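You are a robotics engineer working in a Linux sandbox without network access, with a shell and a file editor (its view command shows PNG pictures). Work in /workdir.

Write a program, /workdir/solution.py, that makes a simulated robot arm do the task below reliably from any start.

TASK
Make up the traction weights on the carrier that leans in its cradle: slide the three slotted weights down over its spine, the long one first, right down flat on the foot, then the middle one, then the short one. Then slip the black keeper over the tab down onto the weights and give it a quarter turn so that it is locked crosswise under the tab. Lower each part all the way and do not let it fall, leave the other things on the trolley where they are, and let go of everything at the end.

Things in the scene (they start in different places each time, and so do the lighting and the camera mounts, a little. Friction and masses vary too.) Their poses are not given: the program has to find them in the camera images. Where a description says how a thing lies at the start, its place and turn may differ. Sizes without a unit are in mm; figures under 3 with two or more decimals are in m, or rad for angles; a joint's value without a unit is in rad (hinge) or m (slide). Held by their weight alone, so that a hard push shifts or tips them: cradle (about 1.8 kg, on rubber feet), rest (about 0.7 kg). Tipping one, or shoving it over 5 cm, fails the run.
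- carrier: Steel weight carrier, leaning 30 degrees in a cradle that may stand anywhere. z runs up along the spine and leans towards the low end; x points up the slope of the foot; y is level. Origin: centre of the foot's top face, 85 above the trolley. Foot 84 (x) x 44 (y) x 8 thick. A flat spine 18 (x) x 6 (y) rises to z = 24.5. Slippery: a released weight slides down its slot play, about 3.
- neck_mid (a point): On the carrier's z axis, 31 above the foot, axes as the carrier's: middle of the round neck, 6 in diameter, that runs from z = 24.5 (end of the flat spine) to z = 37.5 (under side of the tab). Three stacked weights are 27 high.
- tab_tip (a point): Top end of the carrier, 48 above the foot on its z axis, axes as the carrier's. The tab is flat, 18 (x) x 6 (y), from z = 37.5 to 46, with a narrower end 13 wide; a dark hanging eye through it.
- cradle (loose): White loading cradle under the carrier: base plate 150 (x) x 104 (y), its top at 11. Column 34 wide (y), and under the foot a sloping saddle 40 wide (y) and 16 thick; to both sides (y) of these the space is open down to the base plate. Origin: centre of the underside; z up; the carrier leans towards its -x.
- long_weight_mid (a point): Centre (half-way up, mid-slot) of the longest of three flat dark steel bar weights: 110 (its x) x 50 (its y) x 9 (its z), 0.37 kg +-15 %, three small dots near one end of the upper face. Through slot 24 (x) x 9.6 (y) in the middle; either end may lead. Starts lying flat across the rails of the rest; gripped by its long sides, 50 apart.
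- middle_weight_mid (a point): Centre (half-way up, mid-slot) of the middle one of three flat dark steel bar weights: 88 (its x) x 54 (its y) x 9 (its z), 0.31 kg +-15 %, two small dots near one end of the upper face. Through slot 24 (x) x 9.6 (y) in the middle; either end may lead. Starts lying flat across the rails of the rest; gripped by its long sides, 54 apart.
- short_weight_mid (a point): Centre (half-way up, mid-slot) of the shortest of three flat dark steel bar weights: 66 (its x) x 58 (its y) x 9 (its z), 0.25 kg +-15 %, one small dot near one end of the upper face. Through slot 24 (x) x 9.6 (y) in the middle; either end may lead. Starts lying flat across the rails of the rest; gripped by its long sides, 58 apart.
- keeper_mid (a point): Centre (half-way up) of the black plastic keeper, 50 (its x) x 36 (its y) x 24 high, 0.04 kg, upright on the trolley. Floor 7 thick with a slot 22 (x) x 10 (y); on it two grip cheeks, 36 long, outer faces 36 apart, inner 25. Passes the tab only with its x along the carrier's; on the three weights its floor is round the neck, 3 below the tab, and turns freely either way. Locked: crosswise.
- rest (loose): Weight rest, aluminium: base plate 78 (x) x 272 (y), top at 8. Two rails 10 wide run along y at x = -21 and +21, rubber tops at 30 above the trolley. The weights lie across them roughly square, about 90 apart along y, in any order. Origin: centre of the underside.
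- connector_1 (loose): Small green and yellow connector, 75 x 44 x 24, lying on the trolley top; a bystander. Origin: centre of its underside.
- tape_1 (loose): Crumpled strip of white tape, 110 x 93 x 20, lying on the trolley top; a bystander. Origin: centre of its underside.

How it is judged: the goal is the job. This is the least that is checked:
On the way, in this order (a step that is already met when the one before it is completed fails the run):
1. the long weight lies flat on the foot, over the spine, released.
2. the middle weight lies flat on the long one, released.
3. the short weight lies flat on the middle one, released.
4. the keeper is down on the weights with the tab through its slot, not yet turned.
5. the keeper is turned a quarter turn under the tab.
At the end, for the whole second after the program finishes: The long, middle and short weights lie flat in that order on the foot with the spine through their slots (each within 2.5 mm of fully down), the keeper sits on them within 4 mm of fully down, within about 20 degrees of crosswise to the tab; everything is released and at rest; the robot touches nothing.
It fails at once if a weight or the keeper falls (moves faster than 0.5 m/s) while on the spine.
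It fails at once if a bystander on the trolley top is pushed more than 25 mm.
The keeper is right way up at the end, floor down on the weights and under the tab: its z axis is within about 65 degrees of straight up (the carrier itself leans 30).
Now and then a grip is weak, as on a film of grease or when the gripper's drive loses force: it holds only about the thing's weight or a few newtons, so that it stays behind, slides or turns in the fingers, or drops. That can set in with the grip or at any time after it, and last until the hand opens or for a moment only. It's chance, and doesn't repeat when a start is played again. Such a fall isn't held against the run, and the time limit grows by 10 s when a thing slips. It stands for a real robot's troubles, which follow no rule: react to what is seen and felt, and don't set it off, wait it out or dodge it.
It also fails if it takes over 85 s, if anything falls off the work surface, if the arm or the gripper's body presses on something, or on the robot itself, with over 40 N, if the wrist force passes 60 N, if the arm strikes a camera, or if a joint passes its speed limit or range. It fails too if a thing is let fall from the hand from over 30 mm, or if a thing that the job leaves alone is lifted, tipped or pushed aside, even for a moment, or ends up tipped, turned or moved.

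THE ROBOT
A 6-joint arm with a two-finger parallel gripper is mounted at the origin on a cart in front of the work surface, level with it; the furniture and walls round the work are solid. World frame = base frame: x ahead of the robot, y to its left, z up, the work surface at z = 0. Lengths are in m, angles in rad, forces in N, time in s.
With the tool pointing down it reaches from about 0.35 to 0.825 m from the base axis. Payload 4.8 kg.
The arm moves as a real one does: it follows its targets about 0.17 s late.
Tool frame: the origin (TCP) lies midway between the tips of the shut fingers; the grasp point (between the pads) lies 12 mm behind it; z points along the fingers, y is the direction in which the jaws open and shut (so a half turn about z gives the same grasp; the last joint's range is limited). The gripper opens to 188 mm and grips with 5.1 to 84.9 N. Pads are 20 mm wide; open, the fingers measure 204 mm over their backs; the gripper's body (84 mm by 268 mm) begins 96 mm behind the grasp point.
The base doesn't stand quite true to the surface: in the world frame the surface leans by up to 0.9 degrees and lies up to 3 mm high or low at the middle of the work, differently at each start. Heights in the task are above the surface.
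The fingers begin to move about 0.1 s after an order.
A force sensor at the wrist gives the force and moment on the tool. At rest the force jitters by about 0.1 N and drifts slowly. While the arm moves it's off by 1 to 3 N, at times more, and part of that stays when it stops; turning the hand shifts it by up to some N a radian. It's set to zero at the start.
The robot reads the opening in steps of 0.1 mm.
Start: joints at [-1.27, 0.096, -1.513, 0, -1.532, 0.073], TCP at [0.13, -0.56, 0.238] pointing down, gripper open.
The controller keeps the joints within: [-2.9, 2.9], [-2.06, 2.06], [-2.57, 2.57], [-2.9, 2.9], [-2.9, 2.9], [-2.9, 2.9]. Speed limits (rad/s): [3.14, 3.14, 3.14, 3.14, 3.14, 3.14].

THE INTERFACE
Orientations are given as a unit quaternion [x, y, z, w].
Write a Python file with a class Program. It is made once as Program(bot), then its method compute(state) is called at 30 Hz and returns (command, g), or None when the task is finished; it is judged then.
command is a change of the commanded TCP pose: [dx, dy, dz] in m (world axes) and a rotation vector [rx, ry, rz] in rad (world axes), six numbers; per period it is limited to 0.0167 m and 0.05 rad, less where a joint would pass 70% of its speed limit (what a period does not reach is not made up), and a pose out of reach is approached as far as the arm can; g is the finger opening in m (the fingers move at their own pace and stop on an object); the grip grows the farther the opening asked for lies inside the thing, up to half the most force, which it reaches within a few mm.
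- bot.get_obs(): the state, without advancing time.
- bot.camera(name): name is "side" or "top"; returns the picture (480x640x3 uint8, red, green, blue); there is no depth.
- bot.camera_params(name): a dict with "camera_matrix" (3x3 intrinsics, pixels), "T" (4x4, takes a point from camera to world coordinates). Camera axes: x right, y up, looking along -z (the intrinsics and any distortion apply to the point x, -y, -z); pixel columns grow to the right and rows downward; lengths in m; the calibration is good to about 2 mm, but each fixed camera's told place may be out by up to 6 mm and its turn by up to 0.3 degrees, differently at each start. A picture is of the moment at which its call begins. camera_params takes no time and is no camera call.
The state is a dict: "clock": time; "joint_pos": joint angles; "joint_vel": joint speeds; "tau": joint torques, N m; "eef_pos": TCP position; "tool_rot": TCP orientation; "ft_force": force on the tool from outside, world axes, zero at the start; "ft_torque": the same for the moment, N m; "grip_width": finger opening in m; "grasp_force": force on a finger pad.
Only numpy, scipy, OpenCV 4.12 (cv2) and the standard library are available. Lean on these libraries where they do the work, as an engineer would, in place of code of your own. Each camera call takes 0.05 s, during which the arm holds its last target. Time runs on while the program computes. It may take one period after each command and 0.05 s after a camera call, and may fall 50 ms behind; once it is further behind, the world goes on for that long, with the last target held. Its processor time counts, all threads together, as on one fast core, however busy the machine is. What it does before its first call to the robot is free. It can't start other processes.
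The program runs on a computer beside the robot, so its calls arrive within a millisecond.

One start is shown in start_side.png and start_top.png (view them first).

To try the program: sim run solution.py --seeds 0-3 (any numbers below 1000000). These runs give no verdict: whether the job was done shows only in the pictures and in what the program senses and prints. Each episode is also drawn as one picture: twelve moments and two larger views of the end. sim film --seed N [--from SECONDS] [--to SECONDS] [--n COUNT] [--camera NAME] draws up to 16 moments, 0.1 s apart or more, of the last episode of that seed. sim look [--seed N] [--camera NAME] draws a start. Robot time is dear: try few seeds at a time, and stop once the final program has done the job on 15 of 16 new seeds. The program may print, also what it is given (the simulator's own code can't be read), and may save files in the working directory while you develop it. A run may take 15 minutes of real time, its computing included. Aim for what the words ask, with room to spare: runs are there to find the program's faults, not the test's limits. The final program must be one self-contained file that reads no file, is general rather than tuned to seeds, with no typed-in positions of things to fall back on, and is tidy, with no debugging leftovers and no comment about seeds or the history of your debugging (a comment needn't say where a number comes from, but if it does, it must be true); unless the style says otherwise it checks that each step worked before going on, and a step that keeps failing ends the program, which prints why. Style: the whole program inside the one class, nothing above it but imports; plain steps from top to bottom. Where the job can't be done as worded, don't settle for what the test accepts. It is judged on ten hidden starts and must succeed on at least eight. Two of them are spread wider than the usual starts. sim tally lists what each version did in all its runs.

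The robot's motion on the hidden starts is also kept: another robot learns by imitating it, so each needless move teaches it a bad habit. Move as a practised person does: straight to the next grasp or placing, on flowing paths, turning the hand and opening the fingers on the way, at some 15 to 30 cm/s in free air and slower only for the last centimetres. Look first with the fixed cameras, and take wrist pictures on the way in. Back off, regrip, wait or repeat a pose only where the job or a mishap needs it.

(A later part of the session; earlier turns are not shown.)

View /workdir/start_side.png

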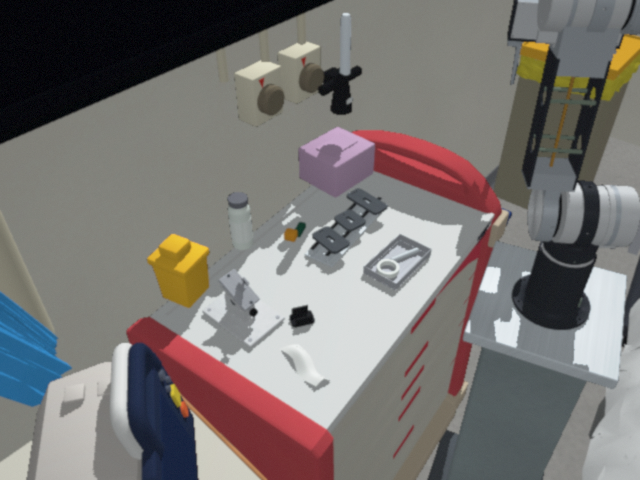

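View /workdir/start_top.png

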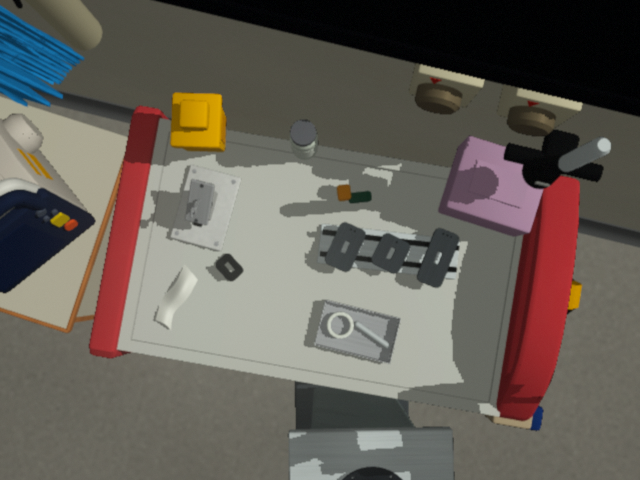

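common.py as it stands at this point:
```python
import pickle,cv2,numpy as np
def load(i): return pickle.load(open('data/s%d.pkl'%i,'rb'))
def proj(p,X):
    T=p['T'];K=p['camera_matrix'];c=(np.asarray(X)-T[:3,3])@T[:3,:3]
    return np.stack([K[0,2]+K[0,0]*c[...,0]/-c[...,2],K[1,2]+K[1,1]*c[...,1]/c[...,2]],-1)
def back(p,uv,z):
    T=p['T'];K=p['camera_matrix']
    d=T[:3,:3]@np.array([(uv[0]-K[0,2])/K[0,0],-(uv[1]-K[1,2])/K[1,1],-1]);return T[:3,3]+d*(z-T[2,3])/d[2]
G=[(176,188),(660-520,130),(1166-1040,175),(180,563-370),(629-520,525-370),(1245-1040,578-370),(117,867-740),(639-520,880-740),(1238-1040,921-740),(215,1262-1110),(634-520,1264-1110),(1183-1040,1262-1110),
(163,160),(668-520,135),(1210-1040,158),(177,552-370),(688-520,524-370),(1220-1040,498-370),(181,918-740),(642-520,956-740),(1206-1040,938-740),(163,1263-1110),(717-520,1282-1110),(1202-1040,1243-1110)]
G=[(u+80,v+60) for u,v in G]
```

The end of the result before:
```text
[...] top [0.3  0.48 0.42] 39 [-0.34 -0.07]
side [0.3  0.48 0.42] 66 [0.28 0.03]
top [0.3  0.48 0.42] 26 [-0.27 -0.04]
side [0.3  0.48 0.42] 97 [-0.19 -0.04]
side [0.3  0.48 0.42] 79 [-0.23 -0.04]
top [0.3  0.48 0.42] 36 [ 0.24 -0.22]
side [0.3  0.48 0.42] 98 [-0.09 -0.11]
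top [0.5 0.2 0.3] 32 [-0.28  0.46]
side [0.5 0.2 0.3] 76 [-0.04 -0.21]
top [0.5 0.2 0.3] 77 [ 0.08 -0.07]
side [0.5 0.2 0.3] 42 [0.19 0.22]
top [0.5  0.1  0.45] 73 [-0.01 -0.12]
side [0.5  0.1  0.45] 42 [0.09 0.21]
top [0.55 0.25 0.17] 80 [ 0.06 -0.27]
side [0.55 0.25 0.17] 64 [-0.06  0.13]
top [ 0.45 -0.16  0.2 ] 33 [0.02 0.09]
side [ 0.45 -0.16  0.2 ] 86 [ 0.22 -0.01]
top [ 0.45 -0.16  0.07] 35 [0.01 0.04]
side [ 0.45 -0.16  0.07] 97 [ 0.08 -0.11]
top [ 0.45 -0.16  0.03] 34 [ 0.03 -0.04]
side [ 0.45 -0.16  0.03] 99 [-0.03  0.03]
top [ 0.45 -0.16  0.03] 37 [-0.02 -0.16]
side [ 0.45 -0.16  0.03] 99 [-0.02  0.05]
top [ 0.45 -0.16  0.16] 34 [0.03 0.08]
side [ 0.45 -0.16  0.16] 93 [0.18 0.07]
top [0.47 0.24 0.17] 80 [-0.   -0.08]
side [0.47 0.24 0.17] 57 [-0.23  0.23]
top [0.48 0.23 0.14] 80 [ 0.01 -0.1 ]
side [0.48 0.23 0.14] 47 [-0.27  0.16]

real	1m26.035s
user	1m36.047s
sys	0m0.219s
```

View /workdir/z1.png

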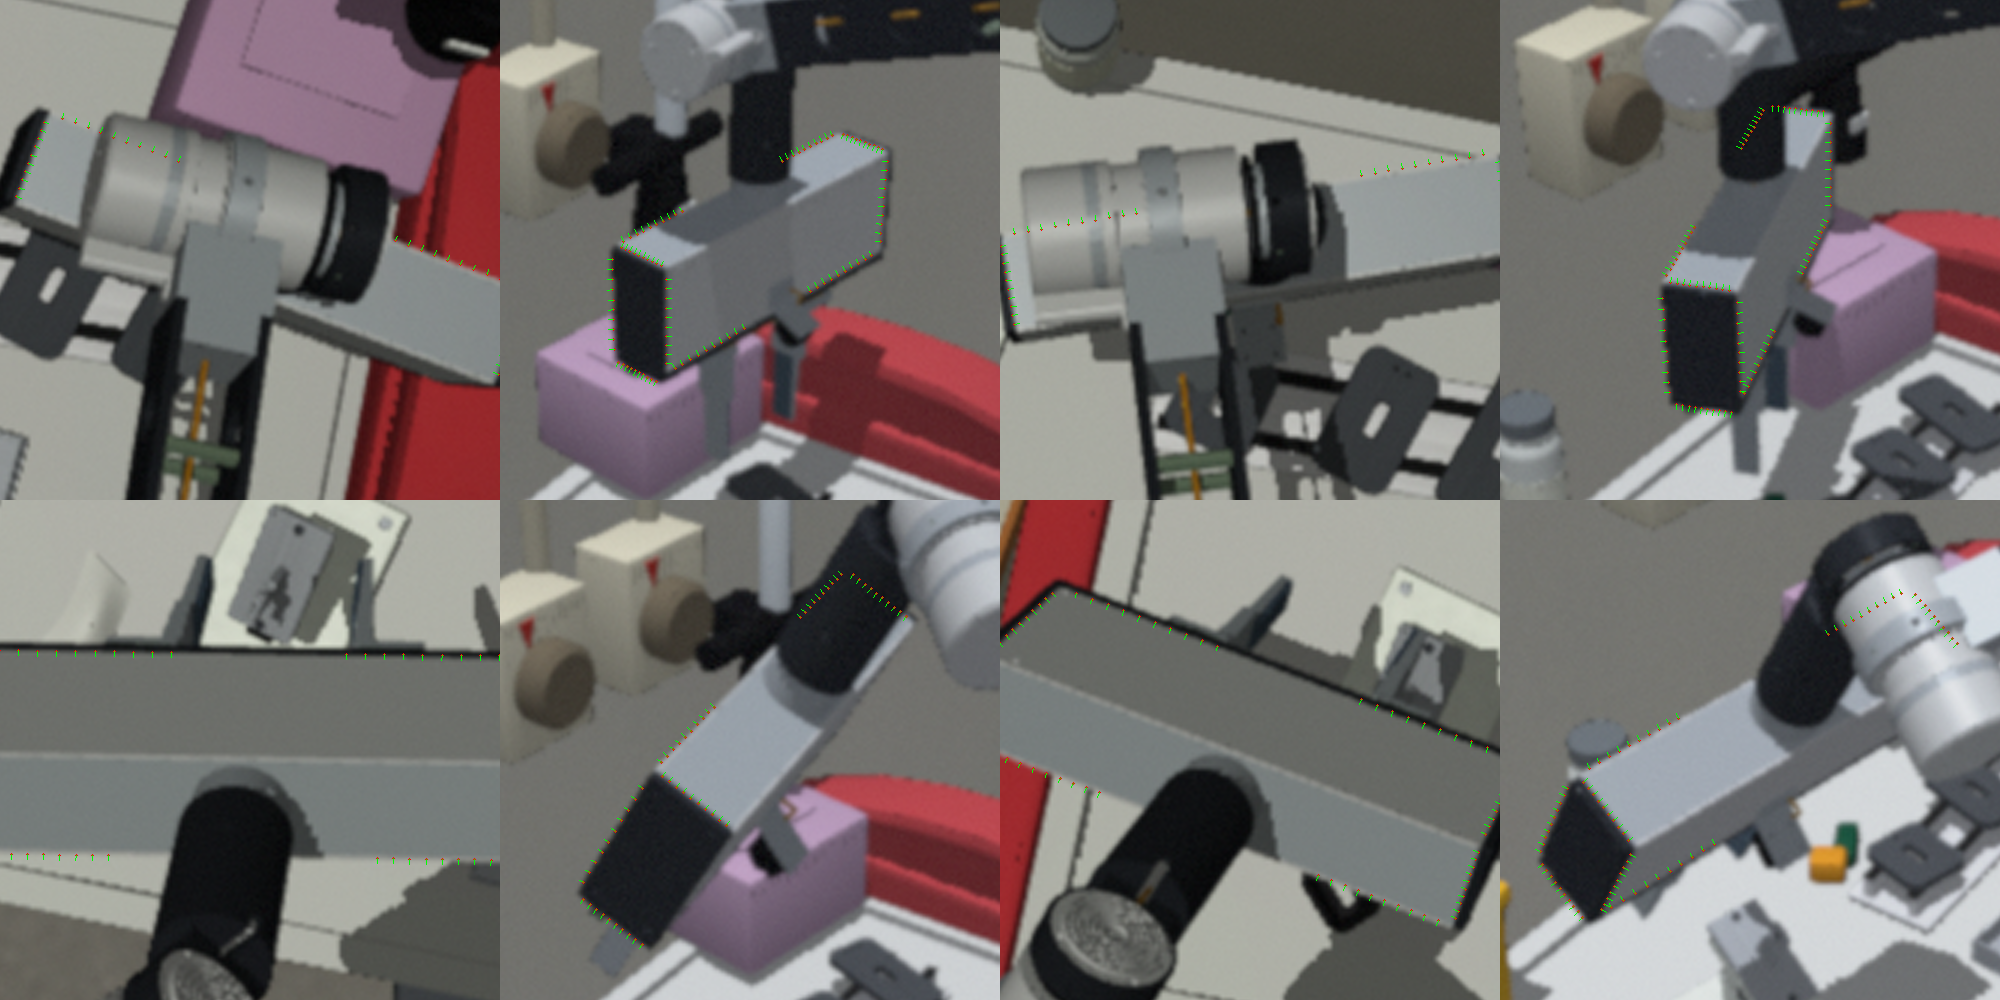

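```bash
cd /workdir; cat > vis.py <<'E'
import cv2
import numpy as np
from scipy.spatial.transform import Rotation


class Program:
    # length, width, height
    SIZE = {"long": (0.110, 0.050, 0.009), "middle": (0.088, 0.054, 0.009),
            "short": (0.066, 0.058, 0.009), "keeper": (0.050, 0.036, 0.024)}
    RAIL_TOP, FOOT_HEIGHT, LEAN, TAB_TIP = 0.030, 0.085, np.radians(30), 0.048
    FRAMES = ("top", "side", "surface", "hand", "held", "carrier", "long", "middle", "short", "keeper")
    RW, RK, DOT, KNOB = 0.009, 0.010, 0.034, (-0.046,-0.016)

    def __init__(self, bot):
        cv2.setNumThreads(1)
        self.bot = bot
        self.edges = {name: self.part_edges(name) for name in self.SIZE}
        self.edges["carrier"] = self.carrier_edges()
        self.edges["hand"] = self.hand_edges()
        self.pose, self.lens = {}, {}
        self.cov = np.eye(6 * len(self.FRAMES))
        for camera in ("top", "side"):
            params = bot.camera_params(camera)
            self.lens[camera] = np.array(params["camera_matrix"])
            self.believe(camera, np.array(params["T"]), [3.5] * 3, [0.17] * 3)
        self.believe("surface", self.frame([0.55, 0, 0]), [0.01, 0.01, 2], [0.4, 0.4, 0.01])

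    # ------------------------------------------------------------------ geometry

    @staticmethod
    def frame(position=(0, 0, 0), turn=(0, 0, 0)):
        """A 4x4 pose from a position and a rotation vector."""
        pose = np.eye(4)
        pose[:3, :3] = cv2.Rodrigues(np.array(turn, float))[0]
        pose[:3, 3] = position
        return pose

    @staticmethod
    def apply(pose, points):
        return points @ pose[:3, :3].T + pose[:3, 3]

    # ------------------------------------------------------------------ edge models
    @staticmethod
    def edge(points, face, out, rim=False, signed=True):
        rows = np.zeros((len(points), 11))
        rows[:, :3], rows[:, 3:6], rows[:, 6:9], rows[:, 9], rows[:, 10] = points, face, out, rim, signed
        return rows

    def line(self, start, end, face, out, step=0.004, **kind):
        count = max(2, round(np.linalg.norm(np.subtract(end, start)) / step))
        return self.edge(np.linspace(start, end, 2 * count + 1)[1::2], face, out, **kind)

    def ring(self, centre, radius, face, across, count):
        angle = np.linspace(0, 2 * np.pi, count, endpoint=False)[:, None]
        out = np.cos(angle) * across + np.sin(angle) * np.cross(face, across)
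        return self.edge(centre + radius * out, face, out)

    @staticmethod
    def outline(length, width, radius):
        a, b = length / 2 - radius, width / 2 - radius
        rows = [(x, b + radius, 0, 0, 1, 0) for x in np.arange(0.002, a, 0.004)]
        rows += [(a + radius, y, 0, 1, 0, 0) for y in np.arange(0.002, b, 0.004)]
        for angle in np.radians([22, 45, 68]) if radius > 0.003 else ():
            rows.append((a + radius * np.cos(angle), b + radius * np.sin(angle), 0, np.cos(angle), np.sin(angle), 0))
        rows = np.vstack([np.array(rows) * (i, j, 1, i, j, 1) for i in (1, -1) for j in (1, -1)])
        return rows[:, :3], rows[:, 3:]

    def part_edges(self, name):
        length, width, height = self.SIZE[name]
        up = np.array([0, 0, 1.0])
        keeper = name == "keeper"
        low, high = -height / 2, -height / 2 + (0.007 if keeper else height)
        points, out = self.outline(length, width, self.RK if keeper else self.RW)
        slot, inward = self.outline(*((0.022, 0.010) if keeper else (0.024, 0.0096)), 0.001)
        points, out = np.vstack([points, slot]), np.vstack([out, -inward])
        rows = [self.edge(points + high * up, up, out, rim=True), self.edge(points + low * up, out, -up, rim=True)]
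        return np.vstack(rows)

    def carrier_edges(self):
        x, y, z = np.eye(3)
        rows = []
        for s in (1, -1):
            rows.append(self.line((-0.039, s * 0.022, 0), (0.039, s * 0.022, 0), z, s * y, signed=False))
            rows.append(self.line((s * 0.042, -0.019, 0), (s * 0.042, 0.019, 0), z, s * x, signed=False))
            rows.append(self.ring(s * self.DOT * x, 0.003, z, x, 8))
        return np.vstack(rows)

    def hand_edges(self):
        x, y, z = np.eye(3)
        a, grey, cap, low, skirt, high = 0.025, 0.1284, 0.1335, -0.1252, -0.1317, -0.2215
        rows = []
        for s in (1, -1):
            rows.append(self.line((-0.021, s * grey, high), (0.021, s * grey, high), -z, -s * y))
            rows.append(self.line((-0.021, s * cap, low), (0.021, s * cap, low), s * y, z, rim=True))
            for t in (1, -1):
                rows += [self.line((t * a, s * grey, -0.138), (t * a, s * grey, -0.216), t * x, -s * y, 0.008),
                         self.line((t * a, s * 0.12, skirt), (t * a, s * 0.035, skirt), t * x, -z, 0.008),
                         self.line((t * a, s * cap, -0.13), (t * a, s * cap, -0.216), s * y, t * x, 0.008, rim=True),
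                         self.line((t * a, s * 0.124, high), (t * a, s * 0.085, high), -z, t * x, rim=True, signed=False)]
        return np.vstack(rows)

    # ------------------------------------------------------------------ seeing

    def block(self, name):
        first = 6 * self.FRAMES.index(name)
        return slice(first, first + 6)

    def believe(self, name, pose, mm, degrees):
        block = self.block(name)
        self.pose[name] = pose
        self.cov[block, :] = self.cov[:, block] = 0
        self.cov[block, block] = np.diag(np.r_[np.multiply(mm, 1e-3), np.radians(degrees)] ** 2)

    def world(self, name, view=None):
        return (view["tool"] if name in ("hand", "held") else self.pose["surface"]) @ self.pose[name]

    def look(self, camera):
        state = self.bot.get_obs()
        grey = cv2.cvtColor(self.bot.camera(camera), cv2.COLOR_RGB2GRAY).astype(np.float32)
        level = cv2.blur(grey, (5, 5)) + 10
        slope = cv2.merge([cv2.Sobel(grey, -1, 1, 0, scale=1 / 8) / level, cv2.Sobel(grey, -1, 0, 1, scale=1 / 8) / level])
        tool = self.frame(state["eef_pos"], Rotation.from_quat(state["tool_rot"]).as_rotvec())
        return {"camera": camera, "grey": grey, "slope": slope, "tool": tool}

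    def project(self, camera, points):
        pose, lens = self.pose[camera], self.lens[camera]
        local = (points - pose[:3, 3]) @ pose[:3, :3]
        return local[..., :2] / local[..., 2:] * (-lens[0, 0], lens[1, 1]) + lens[:2, 2]

    def unproject(self, camera, pixels, height):
        pose, lens = self.pose[camera], self.lens[camera]
        rays = np.c_[(pixels - lens[:2, 2]) / (lens[0, 0], -lens[1, 1]), -np.ones(len(pixels))] @ pose[:3, :3].T
        return pose[:3, 3] + rays * (height - pose[2, 3]) / rays[:, 2:]

    @staticmethod
    def sample(image, pixels):
        return cv2.remap(image, pixels.astype(np.float32), None, cv2.INTER_LINEAR)

    def visible(self, view, edges, pose):
        camera, turn = view["camera"], pose[:3, :3].T
        points, face, out = self.apply(pose, edges[:, :3]), edges[:, 3:6] @ turn, edges[:, 6:9] @ turn
        sight = self.pose[camera][:3, 3] - points
        sight /= np.linalg.norm(sight, axis=1, keepdims=True)
        facing = (face * sight).sum(1)
        pixels = self.project(camera, points)
        seen = np.where(edges[:, 9] > 0, (facing > 0) & ((out * sight).sum(1) < 0), facing > 0.2)
        seen &= np.all((pixels > 4) & (pixels < (636, 476)), axis=1)
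        along = self.project(camera, points + 1e-3 * np.cross(face, out)) - pixels
        normals = along[:, ::-1] * (-1, 1) / (np.linalg.norm(along, axis=1, keepdims=True) + 1e-12)
        return points[seen], pixels[seen], normals[seen], edges[seen, 10] > 0

    def agreement(self, view, pixels, normals, signed):
        """pixels: (trials, points, 2)"""
        slope = (self.sample(view["slope"], pixels) * normals).sum(-1)
        slope = np.where(signed, slope, np.abs(slope))
        return (slope / (np.abs(slope) + 0.05)).mean(-1)

    def best_shift(self, view, pixels, normals, signed, reach):
        shifts = np.mgrid[-reach:reach + 1, -reach:reach + 1].reshape(2, -1).T
        scores = self.agreement(view, pixels + shifts[:, None], normals, signed)
        return shifts[scores.argmax()], scores.max()

    def trace(self, view, pixels, normals, signed):
        steps = np.arange(-3, 3.1, 0.5)
        grey = self.sample(view["grey"], pixels[:, None] + steps[:, None] * normals[:, None])
        rise = grey[:, 2:] - grey[:, :-2]
        rise = np.where(signed[:, None], rise, np.abs(rise))
        before, peak, after = rise[:, :-2], rise[:, 1:-1], rise[:, 2:]
        merit = peak * (peak >= before) * (peak > after) * np.exp(-steps[2:-2] ** 2 / 4)
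        pick = np.arange(len(pixels)), merit.argmax(1)
        before, peak, after = before[pick], peak[pick], after[pick]
        offset = steps[2:-2][pick[1]] + 0.25 * (after - before) / np.maximum(2 * peak - before - after, 1e-3)
        weight = np.clip((peak - 2) / (0.08 * grey.mean(1) + 1), 0, 1) * (merit[pick] > 0)
        return np.clip(offset, -3, 3), weight

    def fit(self, name, views, edges=None, reach=8, needed=0.4):
        edges = self.edges[name] if edges is None else edges
        start, prior = dict(self.pose), np.linalg.inv(self.cov)
        change = np.zeros(len(prior))
        for attempt in range(6):
            rows, misses, weights, shares = [], [], [], []
            for view in views:
                camera, pose = view["camera"], self.world(name, view)
                points, pixels, normals, signed = self.visible(view, edges, pose)
                if len(points) < 10:
                    continue
                shift = self.best_shift(view, pixels, normals, signed, reach)[0] if attempt == 0 else np.zeros(2)
                offset, weight = self.trace(view, pixels + shift, normals, signed)
                weight /= 1 + (offset / (1.5 if attempt < 2 else 0.6)) ** 2
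                nudged = self.project(camera, points[:, None] + 1e-4 * np.eye(3)) - pixels[:, None]
                gradient = (nudged * normals[:, None]).sum(2) / 1e-4
                movers = [(name, pose, 1), (camera, self.pose[camera], -1)]
                if name not in ("hand", "held"):
                    movers.append(("surface", self.pose["surface"], 1))
                row = np.zeros((len(points), len(prior)))
                for mover, place, sign in movers:
                    moment = np.cross(points - place[:3, 3], gradient)
                    row[:, self.block(mover)] = sign * np.c_[gradient @ place[:3, :3], moment @ place[:3, :3]]
                rows.append(row), misses.append(offset + normals @ shift), weights.append(weight)
                shares.append(weight.mean())
            if not rows:
                break
            row, miss, weight = np.vstack(rows), np.concatenate(misses), np.concatenate(weights) / 0.8 ** 2
            information = prior + (row.T * weight) @ row
            change = change + np.linalg.solve(information, row.T @ (weight * miss) - prior @ change)
            for key in start:
                self.pose[key] = start[key] @ self.frame(*change[self.block(key)].reshape(2, 3))
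        self.dbg = (np.round(shares,2), round(float(change @ prior @ change),1))
        if not rows or min(shares) < needed:
            self.pose = start
            return False
        self.cov = np.linalg.inv(information)
        return True

    def on_surface(self, point, yaw, lean=0.0):
        local = point - self.pose["surface"][:3, 3]
        return self.frame(local, (0, 0, yaw)) @ self.frame(turn=(0, -lean, 0))

    def search_part(self, view, name, height):
        cell, corner, shape = 0.003, np.array([0.24, -0.45]), (190, 330)
        grid = np.dstack([*(np.mgrid[:shape[0], :shape[1]] * cell + corner[:, None, None]), np.full(shape, height)])
        plan = np.log(self.sample(cv2.GaussianBlur(view["grey"], (0, 0), 0.8), self.project("top", grid)) + 10)
        slope = np.dstack(np.gradient(plan))
        slope /= np.linalg.norm(slope, axis=2, keepdims=True) + 0.06
        edges = self.edges[name][self.edges[name][:, 5] > 0.5]
        half = int(np.abs(edges[:, :2]).max() / cell * 1.2) + 2
        found = []
        for yaw in np.radians(np.arange(-90, 90, 7.5)):
            turn = self.frame(turn=(0, 0, yaw))[:2, :2].T
            template = np.zeros((2 * half + 1, 2 * half + 1, 2), np.float32)
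            np.add.at(template, tuple((np.rint(edges[:, :2] @ turn / cell).astype(int) + half).T), edges[:, 6:8] @ turn)
            _, score, _, (j, i) = cv2.minMaxLoc(cv2.matchTemplate(slope, template, cv2.TM_CCORR))
            found.append((score / len(edges), grid[i + half, j + half], yaw))
        found.sort(key=lambda f: -f[0])
        self.dbg0=[round(found[0][0],2),max([round(f[0],2) for f in found if np.linalg.norm(f[1]-found[0][1])>.02]+[0])]
        return found[0][1:]

    def search_carrier(self, view):
        grey = view["grey"]
        ring = np.zeros((9, 9), np.uint8)
        cv2.circle(ring, (4, 4), 3, 1)
        spot = cv2.erode(grey, ring) / (grey + 10)
        peaks = np.argwhere((spot == cv2.dilate(spot, np.ones((5, 5)))) & (spot > 1.05))[:, ::-1]
        dots = self.unproject("top", peaks, self.FOOT_HEIGHT + self.DOT * np.sin(self.LEAN))
        dots = dots[np.abs(np.hypot(dots[:, 0], dots[:, 1]) - 0.6) < 0.3]
        edges = self.edges["carrier"]
        best = (0, None, None); al=[]
        for yaw in np.radians(np.arange(-180, 180, 4)):
            turn = (self.frame(turn=(0, 0, yaw)) @ self.frame(turn=(0, -self.LEAN, 0)))[:3, :3]
            origins = dots - self.DOT * turn[:, 0]
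            points = origins[:, None] + edges[:, :3] @ turn.T
            normals = self.project("top", points + 1e-3 * edges[:, 6:9] @ turn.T)
            pixels = self.project("top", points)
            normals -= pixels
            normals /= np.linalg.norm(normals, axis=2, keepdims=True)
            scores = self.agreement(view, pixels, normals, edges[:, 10] > 0)
            al.append((scores.max(),yaw,origins[scores.argmax()]))
            if scores.max() > best[0]:
                best = scores.max(), origins[scores.argmax()], yaw
        self.dbg0=[len(dots),round(best[0],2),max(round(a[0],2) for a in al if abs(a[1]-best[2])>.3)]
        return best[1:]

    def survey(self):
        views = [self.look("top"), self.look("side")]
        out=[]
        for name in ("long", "middle", "short", "keeper"):
            height = self.SIZE[name][2] / 2 + (0 if name == "keeper" else self.RAIL_TOP)
            point, yaw = self.search_part(views[0], name, height)
            self.believe(name, self.on_surface(point, yaw), [20, 20, 0.2], [0.1, 0.1, 10])
            ok=self.fit(name, views); out.append((name[0],ok,*self.dbg0,*self.dbg))
        point, yaw = self.search_carrier(views[0])
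        self.believe("carrier", self.on_surface(point, yaw), [20, 20, 0.3], [0.1, 0.1, 10])
        lean=self.frame(turn=(0,-self.LEAN,0)); e=self.edges['carrier'].copy()
        for k in (0,3,6): e[:,k:k+3]=e[:,k:k+3]@lean[:3,:3].T
        ok=self.fit("carrier", views, e); out.append(('c',ok,*self.dbg0,*self.dbg))
        return views,out
E
cat > tv.py <<'E'
import os; os.environ['OPENBLAS_NUM_THREADS']='1'
from common import *; import time,sys
from vis import Program
class Bot:
    def __init__(s,d): s.d=d
    def camera(s,c): return s.d[c][0]
    def camera_params(s,c): return s.d[c+'_p']
    def get_obs(s): return s.d['obs']
acc={}
def rect(P,v,W,ax,off,h=.06):
    g=np.linspace(-h,h,481);A,B=np.meshgrid(g,g);X=np.zeros((481,481,3))+off;X[...,ax[0]]+=A;X[...,ax[1]]-=B
    return P.sample(v['grey'],P.project(v['camera'],P.apply(W,X)))
for i in range(24):
    P=Program(Bot(load(i)));t=time.time();v,o=P.survey();print(i,'%.2f'%(time.time()-t),' | '.join(' '.join(map(str,x)) for x in o))
    C=P.world('carrier')@P.frame(turn=(0,-P.LEAN,0))
    for k in(0,1):
        for n,W,ax,off in(('c',C,(0,1),0),('cz',C,(0,2),0),('l',P.world('long'),(0,1),[0,0,.0045]),('k',P.world('keeper'),(0,1),[0,0,-.005])):
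            acc.setdefault((k,n),[]).append(rect(P,v[k],W,ax,np.array(off)))
o=[np.clip(np.mean(a,0)*1.4,0,255).astype('u1') for a in acc.values()]
for a in o:
    a[::40,::40]=255
cv2.imwrite('z1.png',cv2.vconcat([cv2.hconcat(o[:4]),cv2.hconcat(o[4:])]))
E
python3 tv.py
```

View /workdir/z1.png

```text
0 0.54 l True 0.71 0.46 [0.8  0.56] 5.3 | m True 0.71 0.52 [0.76 0.5 ] 1.3 | s True 0.69 0.51 [0.62 0.53] 2.0 | k True 0.9 0.54 [0.69 0.56] 1.1 | c True 48 0.67 0.49 [0.66 0.73] 1.2
1 0.53 l True 0.58 0.51 [0.65 0.54] 2.9 | m True 0.62 0.52 [0.7  0.48] 2.3 | s True 0.58 0.45 [0.67 0.5 ] 0.4 | k True 0.9 0.5 [0.88 0.63] 0.6 | c True 58 0.6 0.55 [0.68 0.68] 1.1
2 0.54 l True 0.57 0.45 [0.7  0.59] 3.9 | m True 0.53 0.47 [0.69 0.55] 2.9 | s True 0.57 0.49 [0.71 0.56] 0.5 | k True 0.88 0.54 [0.84 0.57] 1.2 | c True 49 0.67 0.47 [0.63 0.59] 4.0
3 0.58 l True 0.69 0.43 [0.79 0.54] 1.0 | m True 0.69 0.52 [0.64 0.57] 2.6 | s True 0.67 0.46 [0.78 0.54] 0.5 | k True 0.89 0.5 [0.76 0.56] 5.3 | c True 118 0.66 0.5 [0.66 0.71] 1.0
4 0.56 l True 0.66 0.43 [0.77 0.52] 1.4 | m True 0.65 0.51 [0.73 0.5 ] 1.2 | s True 0.66 0.53 [0.77 0.53] 1.5 | k True 0.9 0.54 [0.75 0.48] 1.5 | c True 118 0.64 0.53 [0.67 0.73] 2.9
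5 0.58 l True 0.69 0.46 [0.74 0.52] 1.6 | m True 0.62 0.46 [0.71 0.47] 1.0 | s True 0.62 0.45 [0.74 0.54] 2.8 | k True 0.91 0.56 [0.89 0.57] 1.8 | c True 115 0.53 0.49 [0.58 0.69] 1.0
6 0.52 l True 0.68 0.46 [0.8  0.63] 1.8 | m True 0.63 0.46 [0.73 0.61] 1.0 | s True 0.64 0.39 [0.69 0.59] 1.5 | k True 0.86 0.49 [0.88 0.58] 1.2 | c True 45 0.68 0.49 [0.7  0.66] 1.1
7 0.56 l True 0.66 0.47 [0.71 0.5 ] 1.3 | m True 0.67 0.51 [0.61 0.46] 0.4 | s True 0.67 0.45 [0.65 0.51] 0.2 | k True 0.9 0.58 [0.88 0.54] 1.3 | c True 98 0.72 0.51 [0.71 0.73] 0.3
8 0.56 l True 0.67 0.44 [0.8 0.6] 3.3 | m True 0.7 0.44 [0.75 0.58] 1.5 | s True 0.68 0.42 [0.78 0.59] 0.9 | k True 0.9 0.57 [0.8  0.54] 2.0 | c True 98 0.54 0.48 [0.73 0.66] 0.2
9 0.56 l True 0.65 0.52 [0.8 0.6] 5.3 | m True 0.61 0.49 [0.74 0.45] 1.9 | s True 0.61 0.45 [0.67 0.49] 6.4 | k True 0.9 0.53 [0.8  0.57] 1.5 | c True 74 0.68 0.54 [0.69 0.66] 2.5
10 0.54 l True 0.66 0.44 [0.66 0.48] 3.0 | m True 0.57 0.42 [0.73 0.53] 1.3 | s True 0.6 0.48 [0.71 0.5 ] 2.5 | k True 0.87 0.55 [0.72 0.42] 4.1 | c True 52 0.63 0.45 [0.68 0.62] 1.4
11 0.51 l True 0.63 0.5 [0.76 0.57] 6.1 | m True 0.6 0.47 [0.7  0.54] 1.0 | s True 0.61 0.44 [0.69 0.55] 1.5 | k True 0.9 0.5 [0.9  0.61] 1.1 | c True 12 0.62 0.47 [0.6  0.54] 0.9
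12 0.54 l True 0.67 0.46 [0.64 0.55] 2.8 | m True 0.63 0.45 [0.63 0.53] 1.6 | s True 0.68 0.44 [0.72 0.59] 0.3 | k True 0.9 0.52 [0.81 0.64] 12.8 | c True 79 0.63 0.5 [0.54 0.61] 3.3
13 0.52 l True 0.69 0.45 [0.57 0.53] 4.6 | m True 0.64 0.47 [0.56 0.56] 1.3 | s True 0.67 0.43 [0.75 0.42] 4.5 | k True 0.86 0.41 [0.8  0.67] 1.2 | c True 55 0.62 0.46 [0.71 0.63] 0.9
14 0.54 l True 0.66 0.44 [0.73 0.57] 1.9 | m True 0.58 0.45 [0.74 0.53] 1.1 | s True 0.59 0.44 [0.68 0.56] 0.7 | k True 0.89 0.54 [0.85 0.73] 2.8 | c True 82 0.64 0.53 [0.66 0.74] 0.3
15 0.53 l True 0.63 0.46 [0.67 0.52] 2.2 | m True 0.59 0.43 [0.64 0.53] 1.3 | s True 0.57 0.41 [0.72 0.58] 0.8 | k True 0.86 0.52 [0.81 0.67] 0.7 | c True 73 0.48 0.45 [0.44 0.69] 0.7
16 0.56 l True 0.63 0.49 [0.67 0.52] 3.0 | m True 0.59 0.52 [0.72 0.53] 1.4 | s True 0.61 0.45 [0.74 0.64] 0.3 | k True 0.9 0.56 [0.8  0.59] 3.2 | c True 98 0.58 0.47 [0.53 0.73] 1.9
17 0.52 l True 0.64 0.44 [0.76 0.58] 3.9 | m True 0.63 0.49 [0.63 0.65] 0.9 | s True 0.6 0.42 [0.56 0.66] 0.4 | k True 0.86 0.51 [0.8  0.57] 1.7 | c True 68 0.64 0.47 [0.63 0.69] 0.8
18 0.56 l True 0.68 0.46 [0.74 0.51] 2.4 | m True 0.69 0.48 [0.67 0.5 ] 1.0 | s True 0.67 0.42 [0.71 0.49] 0.2 | k True 0.89 0.53 [0.74 0.53] 3.5 | c True 129 0.68 0.5 [0.68 0.76] 0.2
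19 0.52 l True 0.68 0.46 [0.44 0.51] 3.7 | m True 0.67 0.46 [0.67 0.5 ] 2.0 | s True 0.68 0.46 [0.61 0.53] 0.8 | k True 0.88 0.57 [0.81 0.59] 2.1 | c True 63 0.59 0.5 [0.73 0.69] 1.4
20 0.49 l True 0.6 0.46 [0.79 0.65] 2.7 | m False 0.51 0.49 [0.41 0.29] 0.6 | s True 0.62 0.53 [0.74 0.63] 1.2 | k True 0.89 0.5 [0.71 0.6 ] 2.8 | c False 14 0.55 0.42 [0.57 0.4 ] 0.2
21 0.52 l True 0.53 0.44 [0.64 0.44] 5.7 | m True 0.59 0.45 [0.5  0.51] 3.5 | s True 0.54 0.42 [0.64 0.6 ] 0.3 | k True 0.84 0.54 [0.77 0.54] 0.5 | c True 60 0.52 0.5 [0.52 0.65] 5.4
22 0.53 l True 0.71 0.46 [0.73 0.58] 1.8 | m True 0.63 0.42 [0.67 0.47] 2.6 | s True 0.63 0.44 [0.75 0.53] 1.4 | k True 0.89 0.56 [0.79 0.69] 0.5 | c True 96 0.61 0.51 [0.69 0.71] 0.3
23 0.47 l True 0.61 0.45 [0.75 0.59] 2.0 | m True 0.64 0.45 [0.72 0.54] 4.5 | s True 0.57 0.45 [0.7  0.56] 1.2 | k True 0.89 0.55 [0.9  0.67] 3.6 | c True 9 0.56 0.49 [0.52 0.46] 1.1
```

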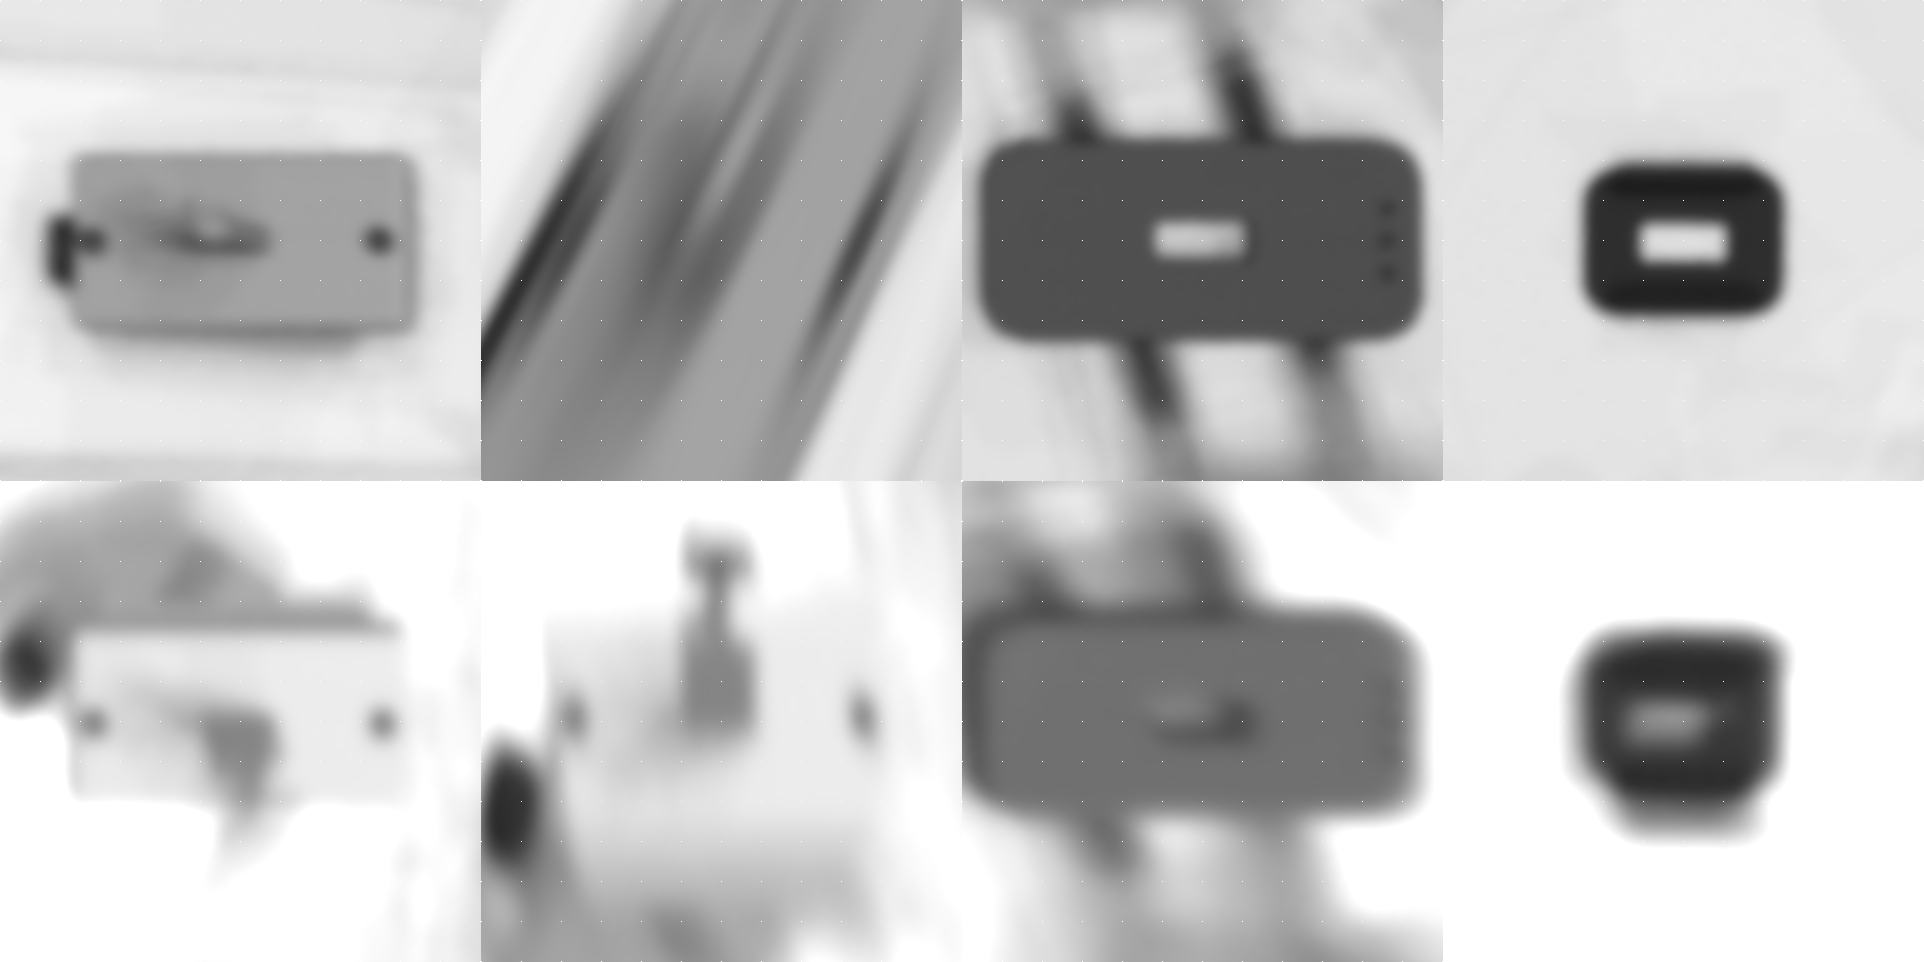

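```bash
cd /workdir; sed -i 's/0.009, 0.010, 0.034/0.012, 0.010, 0.036/' vis.py; cat > tv2.py <<'E'
exec(open('tv.py').read().split('for i in range(24)')[0])
acc={}
for i in range(24):
    P=Program(Bot(load(i)));v,o=P.survey()
    C=P.world('carrier')
    print(i,np.round(C[:2,3],3),round(np.degrees(np.arctan2(C[1,0],C[0,0]))),[(np.round(P.world(n)[:2,3],3).tolist(),round(np.degrees(np.arctan2(*P.world(n)[1::-1,0])))) for n in P.SIZE])
    for k,ax,off in((0,(0,1),[0,0,-.045]),(0,(0,1),[0,0,-.074]),(1,(1,2),[-.038,0,-.03]),(1,(1,2),[-.042,0,-.03]),(1,(1,2),[-.046,0,-.03]),(1,(0,1),[0,0,-.074])):
        acc.setdefault((k,ax,str(off)),[]).append(rect(P,v[k],C,ax,np.array(off),.06 if off[2]!=-.074 else .12))
o=[np.clip(np.mean(a,0)*1.2,0,255).astype('u1') for a in acc.values()]
for a in o: a[::40,::40]=255
d=load(20);e=cv2.resize(d['top'][0][210:370,320:500,1],None,fx=3,fy=3,interpolation=cv2.INTER_CUBIC)[:481,:481];f=cv2.resize(d['side'][0][150:310,270:440,1],None,fx=3,fy=3,interpolation=cv2.INTER_CUBIC)
o+=[cv2.resize(e,(481,481))*2,cv2.resize(f,(481,481))]
cv2.imwrite('z1.png',cv2.vconcat([cv2.hconcat(o[:4]),cv2.hconcat(o[4:])]))
d=load(0)
for n,a,b in(('bottle',(233+80,77+60),(170+60,103+100)),('bin',(124+80,55+60),(108+60,147+100)),('pink',(420+80,135+60),(268+60,50+100))):
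    z=min(np.arange(0,.25,.002),key=lambda z:np.linalg.norm(proj(d['side_p'],back(d['top_p'],a,z))-b));print(n,back(d['top_p'],a,z))
E
python3 tv2.py
```

View /workdir/z1.png

```text
0 [0.511 0.221] -25 [([0.453, -0.163], -30), ([0.467, -0.079], -29), ([0.481, 0.019], -25), ([0.388, 0.271], 34)]
1 [0.597 0.263] 12 [([0.574, 0.021], -64), ([0.439, -0.09], -65), ([0.511, -0.03], -66), ([0.391, 0.282], -82)]
2 [0.533 0.302] -2 [([0.487, -0.018], -42), ([0.452, -0.098], -41), ([0.408, -0.174], -40), ([0.476, 0.093], 16)]
3 [0.486 0.205] -2 [([0.583, 0.047], -58), ([0.461, -0.076], -53), ([0.523, -0.012], -61), ([0.375, 0.198], 50)]
4 [0.589 0.318] -3 [([0.549, -0.022], -32), ([0.578, 0.058], -39), ([0.61, 0.139], -36), ([0.365, 0.318], 24)]
5 [0.467 0.148] -15 [([0.492, 0.006], -43), ([0.458, -0.077], -36), ([0.418, -0.162], -44), ([0.44, 0.301], 50)]
6 [0.612 0.318] -9 [([0.426, -0.138], -46), ([0.469, -0.059], -40), ([0.511, 0.03], -40), ([0.44, 0.161], -94)]
7 [0.581 0.289] -17 [([0.535, 0.112], -17), ([0.539, -0.064], -15), ([0.531, 0.022], -8), ([0.41, 0.18], -6)]
8 [0.521 0.157] -21 [([0.531, -0.003], -38), ([0.444, -0.162], -45), ([0.489, -0.081], -43), ([0.408, 0.284], 39)]
9 [0.575 0.153] 6 [([0.466, -0.165], -34), ([0.485, -0.076], -26), ([0.506, 0.007], -26), ([0.414, 0.238], -5)]
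10 [0.57  0.307] -20 [([0.499, 0.038], -25), ([0.469, -0.142], -18), ([0.487, -0.053], -19), ([0.508, 0.156], 16)]
11 [0.59  0.275] -24 [([0.402, -0.178], -45), ([0.445, -0.102], -42), ([0.494, -0.023], -44), ([0.471, 0.21], 82)]
12 [0.551 0.231] -19 [([0.52, 0.026], -32), ([0.483, -0.063], -34), ([0.461, -0.144], -36), ([0.368, 0.293], 63)]
13 [0.591 0.266] -16 [([0.519, 0.021], -29), ([0.495, -0.069], -33), ([0.554, 0.109], -32), ([0.384, 0.237], -58)]
14 [0.575 0.221] 9 [([0.487, 0.022], -42), ([0.416, -0.144], -37), ([0.455, -0.061], -39), ([0.428, 0.181], -72)]
15 [0.507 0.212] -23 [([0.523, 0.04], -44), ([0.486, -0.032], -43), ([0.438, -0.118], -45), ([0.359, 0.249], -27)]
16 [0.561 0.227] -12 [([0.579, 0.023], -52), ([0.522, -0.048], -49), ([0.465, -0.125], -56), ([0.411, 0.218], 20)]
17 [0.598 0.196] -11 [([0.454, -0.136], -50), ([0.557, 0.003], -56), ([0.505, -0.058], -55), ([0.44, 0.189], -83)]
18 [0.521 0.213] -10 [([0.47, 0.019], -23), ([0.464, -0.159], -16), ([0.463, -0.07], -23), ([0.395, 0.278], 17)]
19 [0.455 0.309] -24 [([0.56, -0.061], -18), ([0.563, 0.122], -15), ([0.561, 0.03], -12), ([0.462, 0.144], -51)]
20 [0.482 0.207] -6 [([0.388, -0.186], -48), ([0.387, -0.186], -52), ([0.48, -0.025], -49), ([0.391, 0.317], 1)]
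21 [0.586 0.218] -8 [([0.549, -0.023], -31), ([0.576, 0.06], -41), ([0.516, -0.106], -38), ([0.441, 0.285], 12)]
22 [0.549 0.171] 0 [([0.435, -0.166], -38), ([0.488, 0.01], -30), ([0.464, -0.079], -28), ([0.376, 0.203], -92)]
23 [0.596 0.215] 5 [([0.45, -0.196], -44), ([0.532, -0.037], -42), ([0.492, -0.119], -42), ([0.409, 0.161], -62)]
bottle [0.71156302 0.11389549 0.134     ]
bin [0.74954686 0.30972786 0.142     ]
pink [ 0.61043391 -0.2278804   0.108     ]
```

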